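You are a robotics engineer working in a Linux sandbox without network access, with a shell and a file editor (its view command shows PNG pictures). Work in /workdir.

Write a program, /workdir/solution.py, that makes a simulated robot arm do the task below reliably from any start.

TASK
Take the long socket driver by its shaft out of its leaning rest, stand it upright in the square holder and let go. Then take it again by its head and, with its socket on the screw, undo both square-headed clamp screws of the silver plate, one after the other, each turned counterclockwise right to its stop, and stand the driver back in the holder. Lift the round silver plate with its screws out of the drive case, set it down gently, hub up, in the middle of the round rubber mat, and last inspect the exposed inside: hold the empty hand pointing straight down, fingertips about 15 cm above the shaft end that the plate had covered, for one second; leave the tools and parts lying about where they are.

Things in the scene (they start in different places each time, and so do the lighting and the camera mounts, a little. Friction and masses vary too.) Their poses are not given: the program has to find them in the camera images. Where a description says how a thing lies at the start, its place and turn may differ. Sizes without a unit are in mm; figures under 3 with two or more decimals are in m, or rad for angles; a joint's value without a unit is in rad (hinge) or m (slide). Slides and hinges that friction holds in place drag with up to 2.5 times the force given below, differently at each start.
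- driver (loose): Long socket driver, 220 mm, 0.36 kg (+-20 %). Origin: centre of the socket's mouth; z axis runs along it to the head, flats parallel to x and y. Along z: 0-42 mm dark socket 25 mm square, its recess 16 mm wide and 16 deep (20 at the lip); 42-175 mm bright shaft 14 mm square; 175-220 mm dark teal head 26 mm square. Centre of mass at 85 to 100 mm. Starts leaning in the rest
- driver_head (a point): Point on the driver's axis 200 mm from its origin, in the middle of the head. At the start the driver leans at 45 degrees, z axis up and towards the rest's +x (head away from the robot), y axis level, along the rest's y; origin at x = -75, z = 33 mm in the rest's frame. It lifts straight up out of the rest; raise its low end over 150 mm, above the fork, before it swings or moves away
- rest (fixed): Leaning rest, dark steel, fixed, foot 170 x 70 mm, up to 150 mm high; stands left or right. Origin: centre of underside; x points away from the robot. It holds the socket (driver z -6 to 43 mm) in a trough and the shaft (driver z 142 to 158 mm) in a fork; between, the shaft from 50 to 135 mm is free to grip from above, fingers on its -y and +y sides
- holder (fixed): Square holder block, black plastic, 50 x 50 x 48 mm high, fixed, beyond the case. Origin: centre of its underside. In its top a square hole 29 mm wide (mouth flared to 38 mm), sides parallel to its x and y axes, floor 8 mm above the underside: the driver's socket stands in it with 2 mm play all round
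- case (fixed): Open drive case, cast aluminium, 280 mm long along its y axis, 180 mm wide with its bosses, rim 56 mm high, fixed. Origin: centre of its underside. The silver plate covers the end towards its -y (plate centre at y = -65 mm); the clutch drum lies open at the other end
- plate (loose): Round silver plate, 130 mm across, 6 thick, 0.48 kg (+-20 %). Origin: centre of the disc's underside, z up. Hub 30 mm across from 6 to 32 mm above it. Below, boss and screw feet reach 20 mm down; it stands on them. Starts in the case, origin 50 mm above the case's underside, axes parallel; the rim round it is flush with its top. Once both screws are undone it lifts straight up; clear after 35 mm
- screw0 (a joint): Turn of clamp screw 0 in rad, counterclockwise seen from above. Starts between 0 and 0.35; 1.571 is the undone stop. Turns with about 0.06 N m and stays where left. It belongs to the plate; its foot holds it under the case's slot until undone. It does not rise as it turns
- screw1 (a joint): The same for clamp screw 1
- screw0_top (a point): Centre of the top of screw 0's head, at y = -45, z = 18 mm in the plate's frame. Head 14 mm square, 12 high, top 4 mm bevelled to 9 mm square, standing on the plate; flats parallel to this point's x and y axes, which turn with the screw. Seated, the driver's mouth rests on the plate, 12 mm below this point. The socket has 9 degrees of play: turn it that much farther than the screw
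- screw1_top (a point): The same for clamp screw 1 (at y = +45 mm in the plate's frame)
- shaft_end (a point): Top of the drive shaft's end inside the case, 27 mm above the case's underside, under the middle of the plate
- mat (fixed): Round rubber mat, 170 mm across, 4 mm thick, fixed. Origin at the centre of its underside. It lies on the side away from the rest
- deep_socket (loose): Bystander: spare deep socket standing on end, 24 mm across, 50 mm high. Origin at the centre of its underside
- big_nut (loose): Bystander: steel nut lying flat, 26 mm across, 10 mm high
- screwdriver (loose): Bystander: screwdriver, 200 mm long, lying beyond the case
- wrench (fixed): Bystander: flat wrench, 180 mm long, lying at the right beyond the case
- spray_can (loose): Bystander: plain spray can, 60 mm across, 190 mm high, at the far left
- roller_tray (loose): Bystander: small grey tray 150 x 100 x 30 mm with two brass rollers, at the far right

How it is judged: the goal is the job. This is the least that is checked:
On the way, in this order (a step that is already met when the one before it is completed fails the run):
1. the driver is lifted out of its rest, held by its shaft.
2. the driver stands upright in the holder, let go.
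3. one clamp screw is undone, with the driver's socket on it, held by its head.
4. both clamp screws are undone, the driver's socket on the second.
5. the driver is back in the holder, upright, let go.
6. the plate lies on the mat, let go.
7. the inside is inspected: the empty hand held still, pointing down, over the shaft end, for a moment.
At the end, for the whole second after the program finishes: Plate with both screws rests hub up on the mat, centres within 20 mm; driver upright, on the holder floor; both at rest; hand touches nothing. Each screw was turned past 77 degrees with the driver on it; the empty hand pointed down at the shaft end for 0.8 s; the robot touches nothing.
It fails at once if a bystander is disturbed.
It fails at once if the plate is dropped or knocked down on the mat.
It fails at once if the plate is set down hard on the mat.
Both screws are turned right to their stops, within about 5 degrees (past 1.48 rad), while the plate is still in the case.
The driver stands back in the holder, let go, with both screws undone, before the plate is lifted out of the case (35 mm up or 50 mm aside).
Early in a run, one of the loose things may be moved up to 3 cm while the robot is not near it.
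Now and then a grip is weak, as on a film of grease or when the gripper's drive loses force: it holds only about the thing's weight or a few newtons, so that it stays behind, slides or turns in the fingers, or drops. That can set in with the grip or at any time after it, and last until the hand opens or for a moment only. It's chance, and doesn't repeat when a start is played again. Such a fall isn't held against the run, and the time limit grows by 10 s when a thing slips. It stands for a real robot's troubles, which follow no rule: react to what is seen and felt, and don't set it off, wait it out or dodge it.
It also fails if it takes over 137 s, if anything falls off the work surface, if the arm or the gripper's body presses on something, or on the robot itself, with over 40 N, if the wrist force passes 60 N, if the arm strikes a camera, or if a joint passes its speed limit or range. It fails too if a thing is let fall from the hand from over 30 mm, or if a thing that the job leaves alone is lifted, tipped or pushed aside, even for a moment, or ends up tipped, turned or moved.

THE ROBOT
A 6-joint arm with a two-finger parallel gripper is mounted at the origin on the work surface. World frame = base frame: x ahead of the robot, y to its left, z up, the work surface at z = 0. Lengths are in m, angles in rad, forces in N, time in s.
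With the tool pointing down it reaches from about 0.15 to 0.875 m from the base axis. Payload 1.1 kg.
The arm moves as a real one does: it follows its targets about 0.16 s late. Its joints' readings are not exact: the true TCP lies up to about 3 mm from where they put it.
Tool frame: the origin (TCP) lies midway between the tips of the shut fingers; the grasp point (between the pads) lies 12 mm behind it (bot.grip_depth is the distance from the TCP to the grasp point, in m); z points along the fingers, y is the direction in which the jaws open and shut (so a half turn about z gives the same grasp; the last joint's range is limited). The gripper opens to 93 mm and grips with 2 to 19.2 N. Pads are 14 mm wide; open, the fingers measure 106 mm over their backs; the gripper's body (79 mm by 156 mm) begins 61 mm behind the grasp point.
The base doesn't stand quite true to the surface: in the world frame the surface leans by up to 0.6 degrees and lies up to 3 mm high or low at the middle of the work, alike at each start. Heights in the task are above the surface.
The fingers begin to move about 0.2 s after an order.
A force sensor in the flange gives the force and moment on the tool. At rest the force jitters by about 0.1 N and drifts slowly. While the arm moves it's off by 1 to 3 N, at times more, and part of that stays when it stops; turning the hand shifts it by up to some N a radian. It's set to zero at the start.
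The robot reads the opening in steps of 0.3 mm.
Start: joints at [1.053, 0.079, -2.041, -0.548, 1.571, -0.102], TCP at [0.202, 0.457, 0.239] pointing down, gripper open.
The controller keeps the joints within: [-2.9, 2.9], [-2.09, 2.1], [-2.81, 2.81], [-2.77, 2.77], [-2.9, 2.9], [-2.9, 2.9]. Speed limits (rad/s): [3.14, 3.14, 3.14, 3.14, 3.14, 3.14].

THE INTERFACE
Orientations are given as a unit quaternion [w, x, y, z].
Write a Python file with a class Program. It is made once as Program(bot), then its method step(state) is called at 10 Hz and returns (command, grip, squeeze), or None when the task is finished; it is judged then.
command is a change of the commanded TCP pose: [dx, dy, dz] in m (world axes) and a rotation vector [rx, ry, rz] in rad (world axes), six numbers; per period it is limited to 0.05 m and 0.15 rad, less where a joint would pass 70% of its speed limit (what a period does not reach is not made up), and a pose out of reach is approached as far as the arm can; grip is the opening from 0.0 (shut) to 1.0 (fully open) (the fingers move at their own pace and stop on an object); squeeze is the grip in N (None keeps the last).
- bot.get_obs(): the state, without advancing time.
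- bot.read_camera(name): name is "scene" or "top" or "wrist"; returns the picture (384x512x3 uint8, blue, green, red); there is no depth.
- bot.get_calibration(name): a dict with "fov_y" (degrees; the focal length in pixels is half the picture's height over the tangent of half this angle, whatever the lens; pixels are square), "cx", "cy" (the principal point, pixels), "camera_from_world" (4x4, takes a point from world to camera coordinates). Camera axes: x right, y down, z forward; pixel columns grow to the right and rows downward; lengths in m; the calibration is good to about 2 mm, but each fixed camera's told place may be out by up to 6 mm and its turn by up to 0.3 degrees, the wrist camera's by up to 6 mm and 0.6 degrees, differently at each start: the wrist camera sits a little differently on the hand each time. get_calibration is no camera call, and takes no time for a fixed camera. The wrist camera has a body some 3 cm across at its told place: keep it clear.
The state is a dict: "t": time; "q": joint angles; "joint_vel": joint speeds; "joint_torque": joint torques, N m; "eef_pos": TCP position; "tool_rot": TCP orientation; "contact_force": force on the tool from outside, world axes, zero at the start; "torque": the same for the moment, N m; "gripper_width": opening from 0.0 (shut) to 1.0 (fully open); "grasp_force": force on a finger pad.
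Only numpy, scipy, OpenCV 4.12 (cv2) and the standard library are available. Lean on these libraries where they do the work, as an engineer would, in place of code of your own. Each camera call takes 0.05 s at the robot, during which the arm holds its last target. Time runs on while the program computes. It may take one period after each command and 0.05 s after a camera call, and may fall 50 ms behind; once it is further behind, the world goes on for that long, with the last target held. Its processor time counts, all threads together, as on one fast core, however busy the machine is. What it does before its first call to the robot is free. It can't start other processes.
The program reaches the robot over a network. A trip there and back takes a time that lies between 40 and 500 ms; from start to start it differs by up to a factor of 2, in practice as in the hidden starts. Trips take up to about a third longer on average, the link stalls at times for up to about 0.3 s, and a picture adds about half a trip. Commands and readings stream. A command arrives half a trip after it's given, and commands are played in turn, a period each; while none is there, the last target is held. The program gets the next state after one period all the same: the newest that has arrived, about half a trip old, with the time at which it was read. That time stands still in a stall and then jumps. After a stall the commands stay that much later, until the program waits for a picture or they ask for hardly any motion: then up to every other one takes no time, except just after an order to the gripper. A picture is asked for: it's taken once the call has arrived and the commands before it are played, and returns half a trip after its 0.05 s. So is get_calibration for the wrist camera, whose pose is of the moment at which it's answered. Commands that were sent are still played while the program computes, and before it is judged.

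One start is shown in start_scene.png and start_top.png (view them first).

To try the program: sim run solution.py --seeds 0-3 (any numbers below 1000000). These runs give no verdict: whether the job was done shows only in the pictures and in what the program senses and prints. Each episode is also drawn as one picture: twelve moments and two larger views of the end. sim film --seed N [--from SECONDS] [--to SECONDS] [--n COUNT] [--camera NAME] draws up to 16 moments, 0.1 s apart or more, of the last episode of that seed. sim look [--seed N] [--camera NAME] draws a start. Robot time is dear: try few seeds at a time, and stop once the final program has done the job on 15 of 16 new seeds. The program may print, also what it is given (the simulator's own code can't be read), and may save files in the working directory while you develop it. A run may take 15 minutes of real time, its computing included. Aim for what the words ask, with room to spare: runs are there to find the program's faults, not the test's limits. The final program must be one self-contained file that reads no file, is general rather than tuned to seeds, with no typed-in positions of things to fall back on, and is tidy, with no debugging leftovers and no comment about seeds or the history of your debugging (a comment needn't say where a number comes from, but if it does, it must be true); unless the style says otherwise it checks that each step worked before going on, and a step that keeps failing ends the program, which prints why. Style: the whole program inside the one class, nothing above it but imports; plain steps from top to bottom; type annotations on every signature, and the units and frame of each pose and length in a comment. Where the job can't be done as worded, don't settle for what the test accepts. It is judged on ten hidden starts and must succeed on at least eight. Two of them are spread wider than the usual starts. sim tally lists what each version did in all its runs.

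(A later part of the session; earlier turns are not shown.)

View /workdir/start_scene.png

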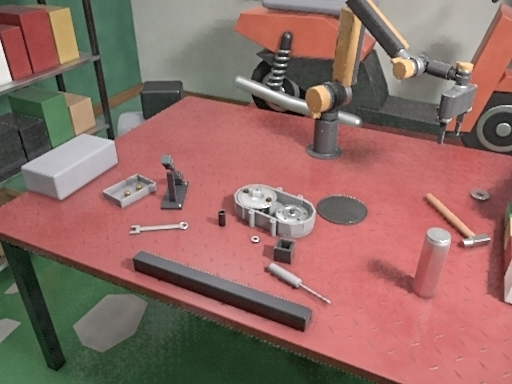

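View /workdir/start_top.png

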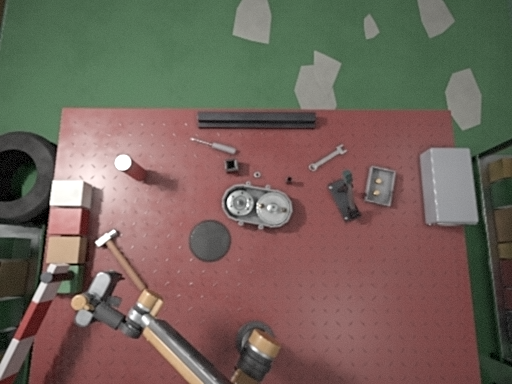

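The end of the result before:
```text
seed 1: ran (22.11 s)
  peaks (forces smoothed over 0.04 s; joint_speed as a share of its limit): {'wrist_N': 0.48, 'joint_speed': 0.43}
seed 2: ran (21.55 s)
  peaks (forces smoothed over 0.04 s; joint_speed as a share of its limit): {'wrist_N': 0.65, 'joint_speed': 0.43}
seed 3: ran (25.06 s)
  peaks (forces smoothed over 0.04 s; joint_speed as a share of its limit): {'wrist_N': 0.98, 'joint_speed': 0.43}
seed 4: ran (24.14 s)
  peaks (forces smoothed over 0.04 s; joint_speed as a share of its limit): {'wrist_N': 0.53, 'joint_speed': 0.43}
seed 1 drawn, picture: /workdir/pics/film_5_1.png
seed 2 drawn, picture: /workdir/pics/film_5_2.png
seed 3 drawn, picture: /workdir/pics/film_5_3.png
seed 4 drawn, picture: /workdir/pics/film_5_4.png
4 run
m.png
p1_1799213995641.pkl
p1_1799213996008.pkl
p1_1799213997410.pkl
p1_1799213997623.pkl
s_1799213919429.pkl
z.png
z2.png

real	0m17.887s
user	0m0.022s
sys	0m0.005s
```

```bash
cd /workdir; cat > a1.py <<'E'
import pickle,glob,numpy as np,cv2
from scipy.spatial.transform import Rotation as Ro
np.set_printoptions(precision=4,suppress=True,linewidth=200)
rows=[]
for f in sorted(glob.glob('d/p1_*')):
    log,pics=pickle.load(open(f,'rb'))
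    rows.append(np.hstack([pics[i][1] for i in (3,4,5,6)]))
    for c,im,k,o,o2,t in pics:
        if c=='wrist':
            T=np.eye(4);T[:3,:3]=Ro.from_quat(o2['tool_rot'],scalar_first=True).as_matrix();T[:3,3]=o2['eef_pos']
            X=np.linalg.inv(k['camera_from_world']@T)
            print(round(t,2),round(o['t'],2),round(o2['t'],2),X[:3,3]*1000,Ro.from_matrix(X[:3,:3]).as_euler('xyz',degrees=True),k['fov_y'],k['cx'],k['cy'],o['contact_force'])
    print()
cv2.imwrite('d/m.png',np.vstack(rows))
for st,p,q,g in log[::2]:
    print(round(st['t'],2),(st['eef_pos']-p)*1000,(Ro.from_quat(st['tool_rot'],scalar_first=True)*Ro.from_quat(q).inv()).as_rotvec(),st['contact_force'],st['torque'],g,round(st['gripper_width'],3),round(st['grasp_force'],1))
E
python3 a1.py
```

View /workdir/d/m.png

```text
0.0 1.2 1.53 [  70.6188   23.6645 -142.8867] [-15.8674  -0.0427  89.982 ] 61.22651799354543 266.12376466165017 188.308704176181 [-0.2363 -0.0517 -0.2048]
3.63 4.13 4.42 [  70.6166   23.6653 -142.8745] [-15.8696  -0.0415  89.9802] 61.22651799354543 266.12376466165017 188.308704176181 [-1.6859 -1.5649  0.584 ]
6.54 7.08 7.36 [  70.6206   23.6598 -142.8881] [-15.8664  -0.0424  89.98  ] 61.22651799354543 266.12376466165017 188.308704176181 [-2.9466 -1.2824  0.173 ]
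10.47 10.99 11.29 [  70.6195   23.6689 -142.8775] [-15.8678  -0.0417  89.9808] 61.22651799354543 266.12376466165017 188.308704176181 [-4.6444  0.636  -0.2209]
13.88 14.41 14.68 [  70.6171   23.6824 -142.8798] [-15.8681  -0.0412  89.981 ] 61.22651799354543 266.12376466165017 188.308704176181 [-2.6291 -1.3262 -0.2427]
16.79 17.4 17.7 [  70.6141   23.6735 -142.8662] [-15.87    -0.0421  89.9833] 61.22651799354543 266.12376466165017 188.308704176181 [-3.2221 -1.9923 -1.1402]
19.18 19.73 20.07 [  70.6164   23.6653 -142.8718] [-15.8696  -0.0407  89.9806] 61.22651799354543 266.12376466165017 188.308704176181 [-2.9649 -2.1696 -1.0698]

0.0 1.43 1.75 [  70.6151   23.6569 -142.8474] [-15.8717  -0.0435  89.981 ] 61.22651799354543 266.12376466165017 188.308704176181 [0.0255 0.078  0.0643]
3.85 4.39 4.69 [  70.6226   23.662  -142.8938] [-15.8667  -0.0421  89.982 ] 61.22651799354543 266.12376466165017 188.308704176181 [-6.3337 -0.5427 -0.4126]
6.78 7.33 7.66 [  70.6165   23.6633 -142.8567] [-15.8706  -0.0414  89.9809] 61.22651799354543 266.12376466165017 188.308704176181 [-7.7092 -0.2022  0.1501]
10.75 11.31 11.68 [  70.6258   23.6556 -142.873 ] [-15.8678  -0.0414  89.982 ] 61.22651799354543 266.12376466165017 188.308704176181 [-10.5882   9.0863  -0.2259]
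14.29 14.85 15.16 [  70.617    23.6537 -142.8854] [-15.8674  -0.0418  89.9807] 61.22651799354543 266.12376466165017 188.308704176181 [-9.6855  1.3856 -0.0368]
17.36 17.93 18.24 [  70.6099   23.6607 -142.873 ] [-15.8697  -0.0423  89.9817] 61.22651799354543 266.12376466165017 188.308704176181 [-9.6502 -1.2249 -5.0487]
19.73 20.32 20.62 [  70.6314   23.6648 -142.887 ] [-15.8662  -0.0414  89.9808] 61.22651799354543 266.12376466165017 188.308704176181 [-9.7119 -1.1411 -4.8882]

0.0 1.78 2.27 [  70.6118   23.6645 -142.8736] [-15.8689  -0.0412  89.9806] 61.22651799354543 266.12376466165017 188.308704176181 [-0.0488  0.0952 -0.2254]
4.35 5.01 5.45 [  70.613    23.6555 -142.8533] [-15.8709  -0.0413  89.9824] 61.22651799354543 266.12376466165017 188.308704176181 [-0.6384  5.1578 -0.0625]
7.56 8.38 8.78 [  70.6131   23.6653 -142.8757] [-15.868   -0.0416  89.9818] 61.22651799354543 266.12376466165017 188.308704176181 [ 0.6256  6.5745 -0.5923]
11.86 12.53 12.99 [  70.6232   23.6614 -142.8695] [-15.8695  -0.0411  89.9814] 61.22651799354543 266.12376466165017 188.308704176181 [7.2311 7.8831 0.2093]
15.6 16.32 16.72 [  70.6151   23.6727 -142.8866] [-15.8674  -0.043   89.9822] 61.22651799354543 266.12376466165017 188.308704176181 [1.0052 6.9876 0.0124]
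18.9 19.62 20.02 [  70.6186   23.6572 -142.872 ] [-15.8686  -0.0412  89.9802] 61.22651799354543 266.12376466165017 188.308704176181 [-0.821   5.3968 -3.6341]
21.52 22.18 22.6 [  70.6204   23.6668 -142.8702] [-15.8679  -0.0427  89.9808] 61.22651799354543 266.12376466165017 188.308704176181 [-0.9547  5.6169 -3.5524]

0.0 1.96 2.4 [  70.6176   23.6798 -142.8745] [-15.8693  -0.0412  89.9833] 61.22651799354543 266.12376466165017 188.308704176181 [-0.1437  0.0731 -0.1087]
4.42 5.17 5.62 [  70.6288   23.6741 -142.8917] [-15.8673  -0.0427  89.9832] 61.22651799354543 266.12376466165017 188.308704176181 [ 0.1445 -1.5127 -0.6022]
7.76 8.49 9.03 [  70.6214   23.6511 -142.8944] [-15.8667  -0.0418  89.9806] 61.22651799354543 266.12376466165017 188.308704176181 [ 0.3274 -2.3646 -0.8456]
12.16 12.9 13.43 [  70.618    23.6606 -142.8712] [-15.8673  -0.0416  89.9812] 61.22651799354543 266.12376466165017 188.308704176181 [-2.2353 -3.7487 -0.6964]
16.12 16.88 17.3 [  70.6194   23.6687 -142.8897] [-15.8665  -0.0417  89.9827] 61.22651799354543 266.12376466165017 188.308704176181 [-0.0667 -2.8824 -0.9773]
19.52 20.3 20.81 [  70.6211   23.6478 -142.8835] [-15.8678  -0.0416  89.9804] 61.22651799354543 266.12376466165017 188.308704176181 [-0.2078 -2.1719  1.2327]
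22.33 23.08 23.51 [  70.605    23.653  -142.8588] [-15.8711  -0.044   89.9806] 61.22651799354543 266.12376466165017 188.308704176181 [-0.0861 -2.2913  1.1382]

0.0 [-2.7825  2.3806 -0.2838] [-0.      0.      0.0109] [0. 0. 0.] [-0.0046  0.0007  0.0035] 1.0 1.001 0.0
2.58 [-22.6972  19.4283  -2.1863] [0.0001 0.     0.0889] [-0.2888 -0.192  -0.2331] [-0.0057 -0.0025 -0.0019] 1.0 1.001 0.0
2.8 [-56.6146  48.4372  -5.6468] [-0.0001  0.0003  0.2216] [-0.1571 -0.3141 -0.4006] [ 0.0043  0.0087 -0.006 ] 1.0 1.001 0.0
3.0 [-97.488   83.7436  -9.4118] [0.0004 0.0001 0.3818] [-0.756  -0.0934 -0.6945] [0.004  0.022  0.0028] 1.0 1.001 0.0
3.18 [-129.5025  111.7902  -12.3001] [ 0.0011 -0.0008  0.5078] [-0.7801  0.3862 -0.8981] [0.0201 0.0182 0.002 ] 1.0 1.001 0.0
3.39 [-139.1341  120.382   -13.2285] [ 0.0009 -0.001   0.5469] [-0.637  -1.6483 -0.6594] [-0.0145 -0.0039 -0.0031] 1.0 1.001 0.0
3.58 [-136.2863  118.0789  -12.8709] [ 0.0009 -0.0013  0.5359] [-1.275  -0.1237 -0.4283] [-0.0044  0.0178 -0.0089] 1.0 1.001 0.0
3.78 [-105.7235   91.2744  -10.3708] [ 0.0002 -0.0005  0.4149] [ 1.1048 -1.0815  0.3387] [-0.0185 -0.0101 -0.0181] 1.0 1.001 0.0
3.98 [-65.8274  56.5857  -5.5388] [ 0.001  -0.0024  0.2574] [ 0.4036 -2.4739  0.8548] [-0.029  -0.008  -0.0123] 1.0 1.001 0.0
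4.18 [-36.228   30.7834  -2.3274] [ 0.0009 -0.003   0.1406] [ 0.8471 -0.7842 -1.7696] [-0.0075  0.0084 -0.0143] 1.0 1.001 0.0
4.33 [-17.6071  15.0459  -0.4358] [ 0.0009 -0.0032  0.0679] [ 0.1136 -3.3463 -1.2195] [-0.0544 -0.014  -0.0113] 1.0 1.001 0.0
5.72 [-3.5445 13.6811  3.7287] [ 0.0004 -0.0023  0.0145] [ 0.617  -1.7919 -0.4298] [-0.0272 -0.0106 -0.0072] 1.0 1.001 0.0
5.9 [-13.6828  47.9015  11.3368] [ 0.0003 -0.0023  0.0526] [ 0.215  -1.1713 -0.523 ] [-0.0147 -0.0078 -0.0129] 1.0 1.001 0.0
6.16 [-27.816   95.5931  21.9277] [ 0.0003 -0.0023  0.1056] [ 0.6147 -1.3872 -0.7114] [-0.0253 -0.0083 -0.0156] 1.0 1.001 0.0
6.35 [-42.4384 146.9828  33.6079] [ 0.0003 -0.0024  0.1622] [ 0.2229 -0.2939 -0.7476] [ 0.0048 -0.009  -0.0109] 1.0 1.001 0.0
6.53 [-52.8959 181.663   40.3656] [-0.0003 -0.0009  0.2014] [-0.5432 -0.9806  0.0009] [ 0.0052 -0.0036 -0.0163] 1.0 1.001 0.0
6.76 [-52.6754 181.6362  40.7887] [-0.0003 -0.0017  0.201 ] [ 1.4894 -0.4223 -0.1849] [-0.0154  0.0024 -0.0155] 1.0 1.001 0.0
6.95 [-45.8318 159.0457  37.0114] [-0.0001 -0.0042  0.1756] [ 0.3408 -1.1748 -1.0271] [-0.0244 -0.0032 -0.015 ] 1.0 1.001 0.0
7.15 [-31.1377 109.3939  26.4111] [-0.0003 -0.0048  0.12  ] [ 2.0402 -1.7212 -2.1183] [-0.0376 -0.0098 -0.019 ] 1.0 1.001 0.0
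7.32 [-19.4909  68.7338  17.1603] [-0.0006 -0.0042  0.0746] [ 0.0377 -2.414  -0.2035] [-0.041  -0.0143 -0.0102] 1.0 1.001 0.0
7.53 [-8.035  25.7124  6.4824] [-0.0006 -0.0014  0.0266] [ 2.1755 -2.9988 -0.6526] [-0.0512 -0.0137 -0.0151] 1.0 1.001 0.0
7.76 [-1.2717  3.1743  1.3514] [-0.0004 -0.0016  0.009 ] [ 0.0659 -2.6053 -0.6382] [-0.0607 -0.0197 -0.0162] 1.0 1.001 0.0
9.28 [-1.646   0.5829  0.8134] [-0.0003 -0.0023  0.0596] [ 0.3314 -2.4008 -0.8748] [-0.0282 -0.0045 -0.0173] 1.0 1.001 0.0
9.47 [-4.858   0.5747  0.8031] [-0.0004 -0.0023  0.156 ] [ 0.2942 -2.2536 -0.6181] [-0.0336 -0.0028 -0.0184] 1.0 1.001 0.0
9.57 [-9.2232  0.5757  0.8136] [-0.0006 -0.0023  0.287 ] [ 0.3752 -2.1909 -0.6127] [-0.0366 -0.008  -0.0148] 1.0 1.001 0.0
9.84 [-14.0332   0.5333   0.8763] [-0.0008 -0.0025  0.4319] [ 0.3298 -2.4031 -0.5951] [-0.0368 -0.0094 -0.015 ] 1.0 1.001 0.0
10.05 [-17.7587   0.324    0.9731] [-0.0012 -0.0031  0.5484] [ 0.2183 -1.9769 -0.9537] [-0.0345  0.0004 -0.0183] 1.0 1.001 0.0
10.25 [-20.4724   0.0021   0.9949] [-0.0015 -0.0032  0.6305] [ 0.1762 -3.3895 -0.7951] [-0.0458 -0.0035 -0.0252] 1.0 1.001 0.0
10.47 [-21.4002  -0.471    0.9781] [-0.0016 -0.003   0.6576] [-0.4992 -3.3629 -0.9528] [-0.0498 -0.0052 -0.0318] 1.0 1.001 0.0
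10.68 [-21.6303  -0.4962   0.9875] [-0.0019 -0.0028  0.6648] [-0.8924 -3.4631 -1.3292] [-0.0498  0.0049 -0.0293] 1.0 1.001 0.0
10.85 [-21.4197  -0.5062   0.9909] [-0.0021 -0.0025  0.6587] [ 0.1355 -2.8224 -0.8601] [-0.0556 -0.003  -0.0235] 1.0 1.001 0.0
11.03 [-19.7985  -0.5005   0.9668] [-0.0021 -0.0022  0.6101] [-1.2633 -3.7642 -0.5848] [-0.0635  0.0194 -0.0304] 1.0 1.001 0.0
11.27 [-15.4927  -0.5313   0.9227] [-0.0021 -0.0017  0.4809] [-1.727  -3.7694 -1.2883] [-0.0598  0.0158 -0.0256] 1.0 1.001 0.0
11.4 [-12.7017  -0.5456   0.9329] [-0.0021 -0.0016  0.3978] [-1.4927 -3.5431 -1.3799] [-0.0684  0.018  -0.0197] 1.0 1.001 0.0
11.64 [-6.7957 -0.5556  0.9228] [-0.002  -0.0013  0.2207] [-1.4266 -4.2692 -0.4636] [-0.0596  0.0179 -0.0208] 1.0 1.001 0.0
11.82 [-3.2614 -0.5653  0.8955] [-0.0019 -0.0011  0.1146] [-2.0496 -3.8677 -1.0901] [-0.06    0.0186 -0.0198] 1.0 1.001 0.0
12.06 [-0.3488 -0.5482  0.8603] [-0.0019 -0.0009  0.0268] [-2.4187 -3.9695 -0.4698] [-0.0648  0.0225 -0.0149] 1.0 1.001 0.0
13.57 [ 3.9873  8.1287 -0.8399] [-0.0023  0.     -0.0336] [-2.4805 -3.6303 -0.5216] [-0.0661  0.0268 -0.0146] 1.0 1.001 0.0
13.82 [13.8459 28.647  -5.4256] [-0.0023 -0.     -0.1248] [-2.2968 -4.0875 -0.5754] [-0.0664  0.0311 -0.0103] 1.0 1.001 0.0
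14.03 [ 28.4162  58.8995 -12.1361] [-0.0023 -0.0002 -0.2592] [-2.4604 -3.9796 -0.5113] [-0.058   0.0294 -0.0184] 1.0 1.001 0.0
14.23 [ 45.2097  93.2806 -20.2225] [-0.0024  0.0005 -0.4044] [-1.7936 -3.696  -1.0379] [-0.0448  0.0121 -0.0189] 1.0 1.001 0.0
14.38 [ 60.0187 123.8878 -27.0592] [-0.0027  0.0002 -0.5447] [-2.0065 -3.9803  0.0469] [-0.0833  0.0371 -0.0081] 1.0 1.001 0.0
14.62 [ 71.0881 147.122  -32.2861] [-0.0026  0.0003 -0.6447] [-1.2792 -4.3367 -0.7276] [-0.0481  0.0091 -0.0107] 1.0 1.001 0.0
14.83 [ 73.4508 151.3265 -33.0251] [-0.0025 -0.0005 -0.6658] [-2.443  -4.5408 -0.1294] [-0.0569  0.0185 -0.0203] 1.0 1.001 0.0
14.93 [ 79.5177 163.6705 -35.6975] [-0.0025 -0.0009 -0.7215] [-2.3314 -4.0105 -0.0336] [-0.043  0.01  -0.014] 1.0 1.001 0.0
15.18 [ 66.0484 135.2911 -29.3139] [-0.0025 -0.0013 -0.5972] [-0.3326 -2.689   0.7502] [-0.0571  0.0094 -0.0132] 1.0 1.001 0.0
15.43 [ 49.2761 100.1867 -21.2094] [-0.0028 -0.0026 -0.4511] [-0.4787 -3.5811 -0.11  ] [-0.0983  0.0193 -0.0217] 1.0 1.001 0.0
15.63 [ 35.4971  74.4313 -16.8961] [-0.001   0.0014 -0.3222] [ 1.2414 -3.2885  0.0873] [-0.0406 -0.0107 -0.0141] 1.0 1.001 0.0
15.78 [ 23.5332  49.4406 -11.2978] [-0.0008  0.0009 -0.2146] [ 0.2682 -3.6002 -0.8538] [-0.0599 -0.0083 -0.0167] 1.0 1.001 0.0
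16.01 [ 9.0378 19.5001 -4.6356] [-0.0004  0.0007 -0.0835] [-0.0098 -3.5868 -0.9883] [-0.0581  0.001  -0.0251] 1.0 1.001 0.0
17.37 [-3.1023 -6.748  -0.896 ] [-0.0039  0.0331 -0.0156] [-0.1915 -2.8067 -0.6254] [-0.0483  0.0001 -0.0247] 1.0 1.001 0.0
17.68 [-12.1597 -25.9885  -5.4406] [-0.0116  0.1262 -0.0567] [-0.085  -2.9863 -0.506 ] [-0.0455  0.0009 -0.0241] 1.0 1.001 0.0
17.86 [-24.9808 -53.2251 -11.8587] [-0.0224  0.2577 -0.115 ] [ 0.0031 -2.9594 -0.4367] [-0.0523  0.0003 -0.0215] 1.0 1.001 0.0
18.07 [-38.0396 -82.4884 -17.6761] [-0.0338  0.392  -0.1769] [ 0.0388 -3.051  -0.5377] [-0.0655  0.0028 -0.0211] 1.0 1.001 0.0
18.27 [ -46.8885 -100.6885  -22.5861] [-0.0406  0.4822 -0.2163] [ 0.873  -2.1609 -0.8947] [-0.0609  0.0272 -0.0287] 1.0 1.001 0.0
18.48 [ -52.4011 -112.7623  -25.2755] [-0.0456  0.5405 -0.2421] [-0.1039 -2.8024 -0.4405] [-0.0851  0.0645 -0.0303] 1.0 1.001 0.0
18.67 [ -49.7815 -107.7136  -24.2195] [-0.0433  0.5156 -0.2318] [-1.0446 -2.0686  0.2939] [-0.0586  0.1281 -0.0336] 1.0 1.001 0.0
18.84 [-40.4217 -88.2558 -19.4538] [-0.0359  0.421  -0.1905] [-1.0662 -2.617   0.1649] [-0.0633  0.1727 -0.0241] 1.0 1.001 0.0
19.03 [-26.4483 -58.4991 -11.0015] [-0.0262  0.2748 -0.1266] [-0.0186 -2.3998  1.1227] [-0.0731  0.2234 -0.0298] 1.0 1.001 0.0
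19.23 [-13.6106 -30.7577  -4.4068] [-0.0153  0.1416 -0.0672] [-0.2465 -3.5678  0.5099] [-0.0858  0.2754 -0.0381] 1.0 1.001 0.0
19.42 [ -4.9756 -11.6445  -0.2074] [-0.0074  0.0512 -0.0261] [-0.1424 -3.2456  0.9644] [-0.0971  0.3107 -0.0307] 1.0 1.001 0.0
20.94 [0.3357 0.5694 0.8088] [ 0.0001 -0.0023 -0.0005] [-0.3308 -2.1259  0.9934] [-0.1082  0.3197 -0.0334] 0.0 1.001 0.0
21.08 [0.3299 0.5692 0.7946] [ 0.0002 -0.0022 -0.0005] [-0.3653 -2.2378  1.1303] [-0.1099  0.3207 -0.0351] 0.0 1.001 0.0
21.3 [0.3481 0.5648 0.8182] [ 0.0001 -0.0023 -0.0005] [-0.2811 -2.3637  1.1351] [-0.1082  0.3125 -0.0312] 0.0 1.001 0.0
21.51 [0.3468 0.5692 0.8169] [ 0.0001 -0.0023 -0.0005] [-0.1701 -2.2554  1.0655] [-0.1132  0.3187 -0.0292] 0.0 0.963 0.0
21.73 [0.338  0.5587 0.8078] [ 0.0001 -0.0023 -0.0005] [-0.062  -2.3602  1.1053] [-0.1036  0.3215 -0.0331] 0.0 0.314 0.0
21.87 [0.3418 0.563  0.8254] [ 0.0001 -0.0023 -0.0005] [-0.3704 -2.5405  0.8999] [-0.1049  0.3185 -0.0354] 0.0 0.026 0.0
22.07 [0.3421 0.572  0.8188] [ 0.0001 -0.0023 -0.0005] [-0.3007 -2.3929  0.9876] [-0.1131  0.3182 -0.0324] 0.0 0.006 0.0
```

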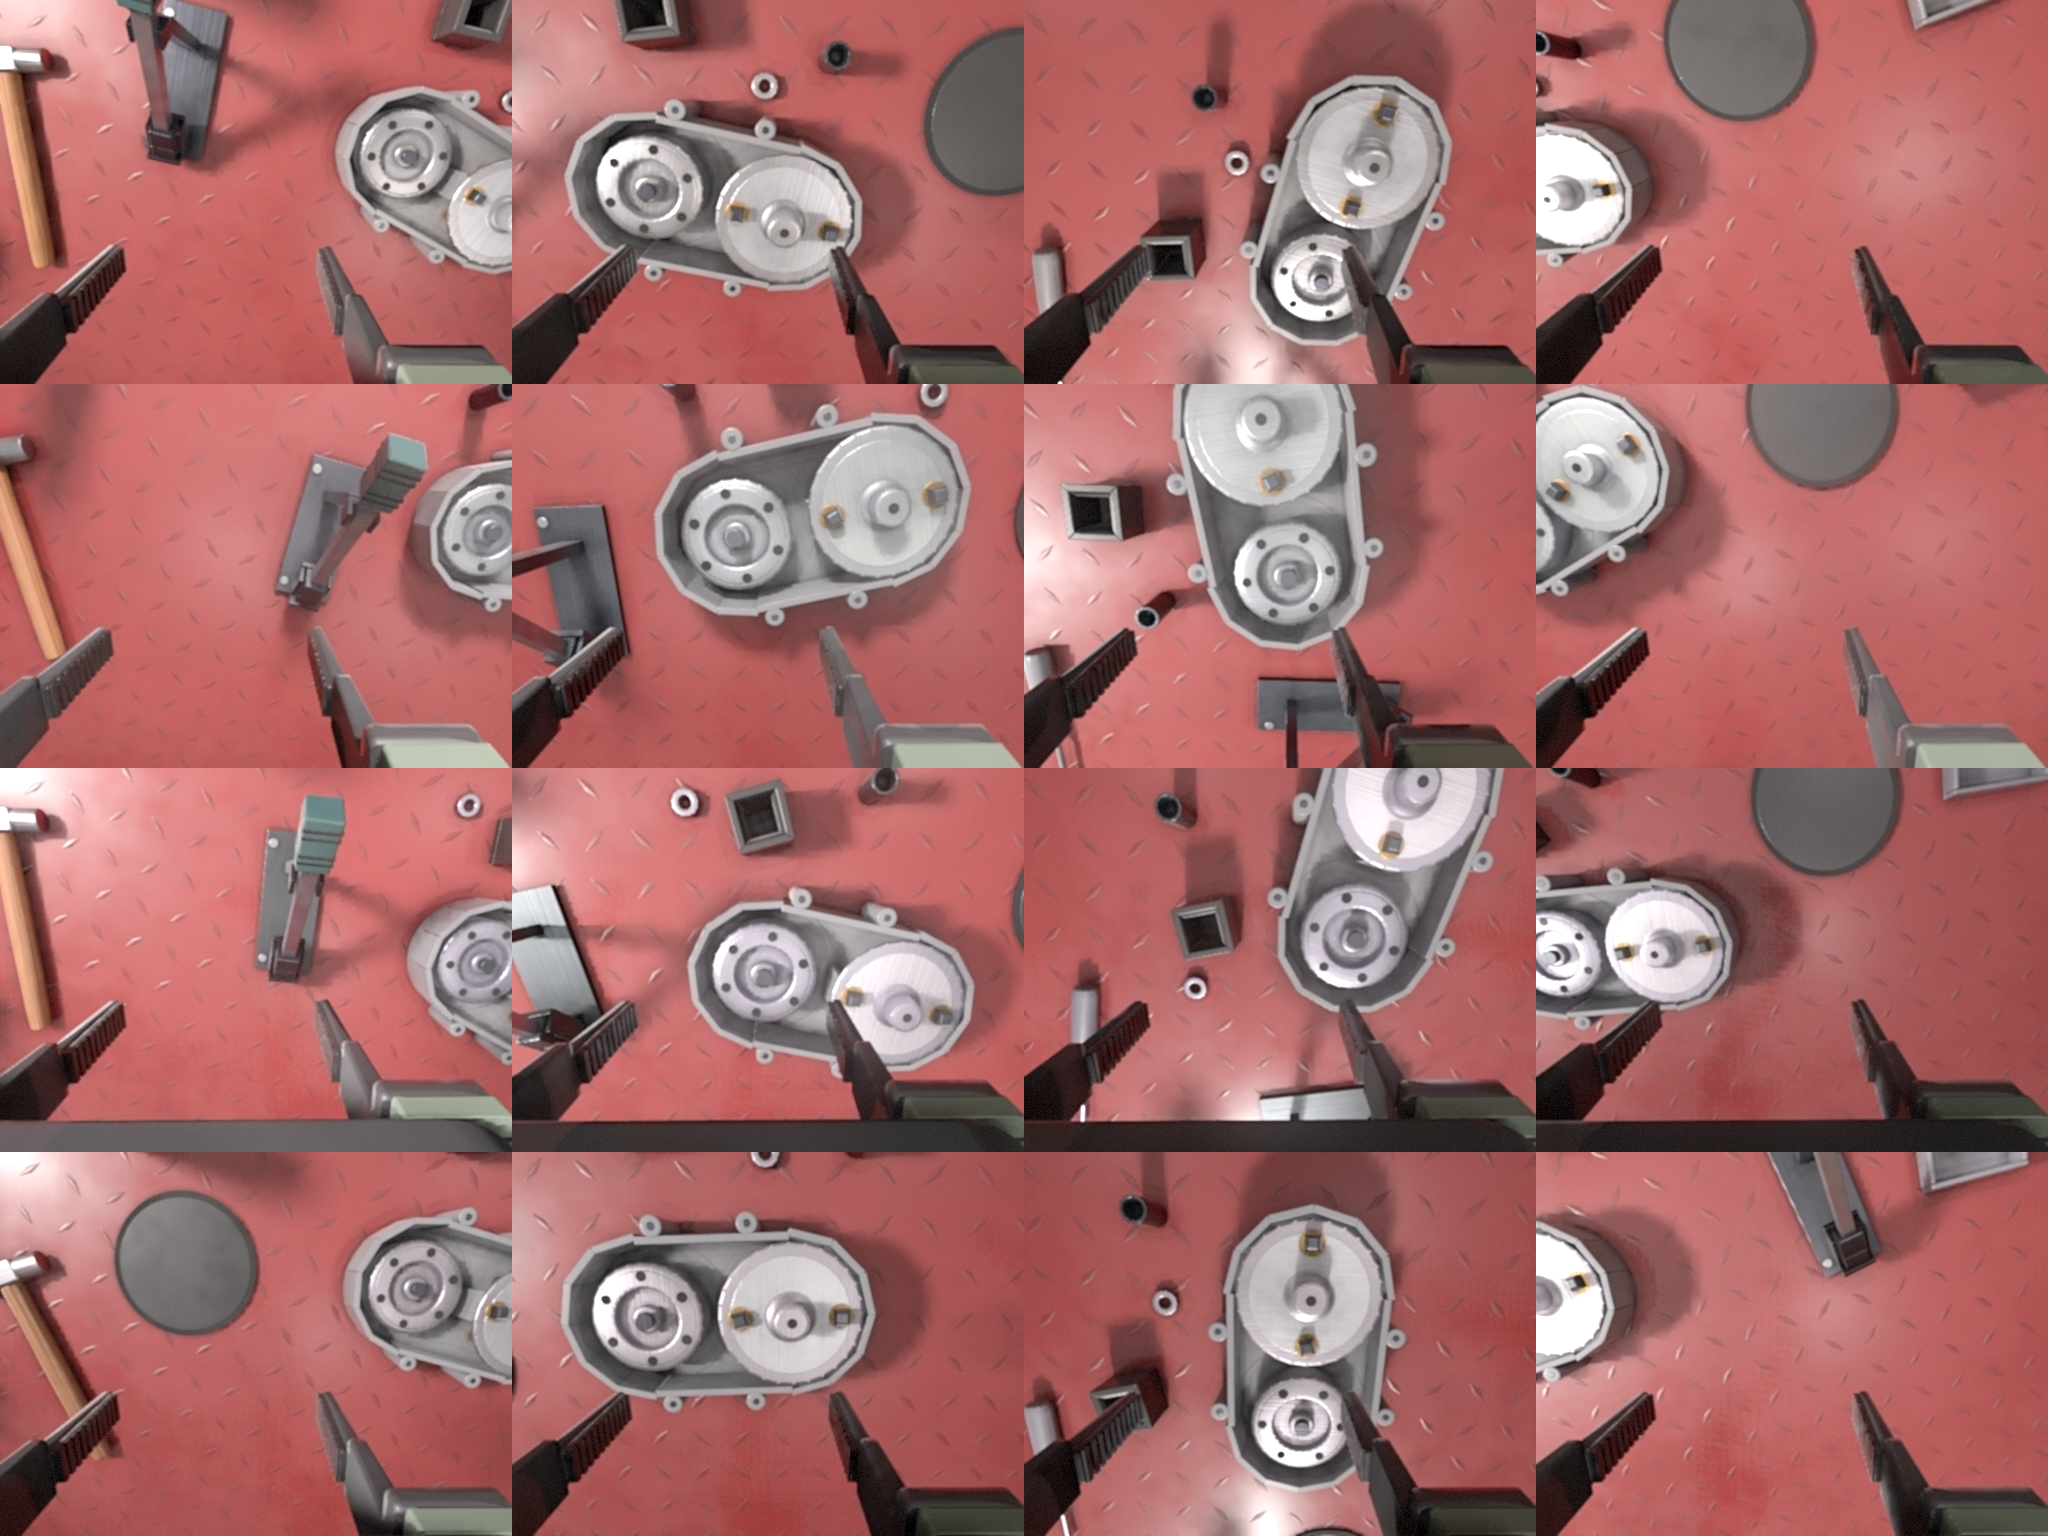

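```bash
cd /workdir; cat > a2.py <<'E'
import pickle,glob,numpy as np,cv2
from scipy.spatial.transform import Rotation as Ro
from scipy.optimize import least_squares
np.set_printoptions(precision=4,suppress=True,linewidth=200)
P=[pickle.load(open(f,'rb')) for f in sorted(glob.glob('d/p1_*'))]
z=lambda im,x,y,w=170,h=128,s=4:cv2.resize(im[y:y+h,x:x+w],None,fx=s,fy=s,interpolation=cv2.INTER_CUBIC)
cv2.imwrite('d/m.png',np.vstack([np.hstack([z(P[1][1][4][1],290,55),z(P[3][1][4][1],195,100),z(P[2][1][4][1],170,0)]),np.hstack([z(P[2][1][3][1],220,15),z(P[2][1][3][1],220,100),z(P[1][1][3][1],270,100)]),np.hstack([z(P[1][1][3][1],0,230),z(P[1][1][3][1],280,230),z(P[1][1][8][1],150,230)])]))
cv2.imwrite('d/z.png',np.vstack([np.hstack([p[1][i][1] for p in P]) for i in (0,7,8)]))
S=[l[0] for p in P for l in p[0][::3]]
Q=np.array([s['q'] for s in S]);X=np.array([s['eef_pos'] for s in S]);R=Ro.from_quat([s['tool_rot'] for s in S],scalar_first=True)
print(Q.min(0),Q.max(0))
def fk(a,Q):
    q1,q2,q3,q4,q5,q6=Q.T
    R1=Ro.from_euler('z',q1[:,None]); 
    Ry=lambda t:Ro.from_euler('y',t[:,None])
    p=np.array([0,0,a[0]])+(R1*Ry(q2)).apply([0,0,a[1]])+(R1*Ry(q2-q3)).apply([0,0,a[2]])+R1.apply([0,a[3],0])+(R1*Ry(q2-q3+q4)).apply([0,0,a[4]])+R.apply([0,0,a[5]])
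    return p
r=least_squares(lambda a:(fk(a,Q)-X).ravel(),[.2,.4,.4,.1,.1,.2]);print(r.x,np.abs(r.fun).max())
for p in P[:1]:
  for c,im,k,o,o2,t in p[1]: print(o['q'],o['eef_pos'])
E
python3 a2.py
```

View /workdir/d/m.png

View /workdir/d/z.png

```text
[-0.6728 -0.0505 -2.384  -1.53    1.5682 -0.4397] [ 1.0527  0.2539 -1.9501 -0.4854  2.1108  1.409 ]
[0.2402 0.3953 0.373  0.0511 0.148  0.2013] 1.2595313680918707e-11
[ 1.0527  0.0787 -2.0417 -0.5476  1.5708 -0.1023] [0.2016 0.4569 0.2379]
[ 1.0527  0.0786 -2.0417 -0.5476  1.5708 -0.1023] [0.2016 0.4568 0.2379]
[ 1.0527  0.0787 -2.0417 -0.5476  1.5708 -0.1023] [0.2016 0.4569 0.2379]
[ 0.47    0.0468 -2.0071 -0.4854  1.5702  0.1698] [0.4203 0.2706 0.2608]
[-0.101   0.1407 -2.0939 -0.6662  1.5708 -0.1012] [0.5003 0.0006 0.2008]
[-0.091   0.2539 -1.9501 -0.6335  1.5685  1.409 ] [0.5503 0.0006 0.2008]
[-0.6727  0.0454 -2.0088 -0.4855  1.5714 -0.3728] [ 0.4203 -0.2694  0.2608]
[-0.504   0.0635 -2.3839 -1.5299  2.1107 -0.4016] [ 0.5003 -0.0995  0.3009]
[-0.504   0.0636 -2.384  -1.5299  2.1107 -0.4016] [ 0.5003 -0.0994  0.3008]
```

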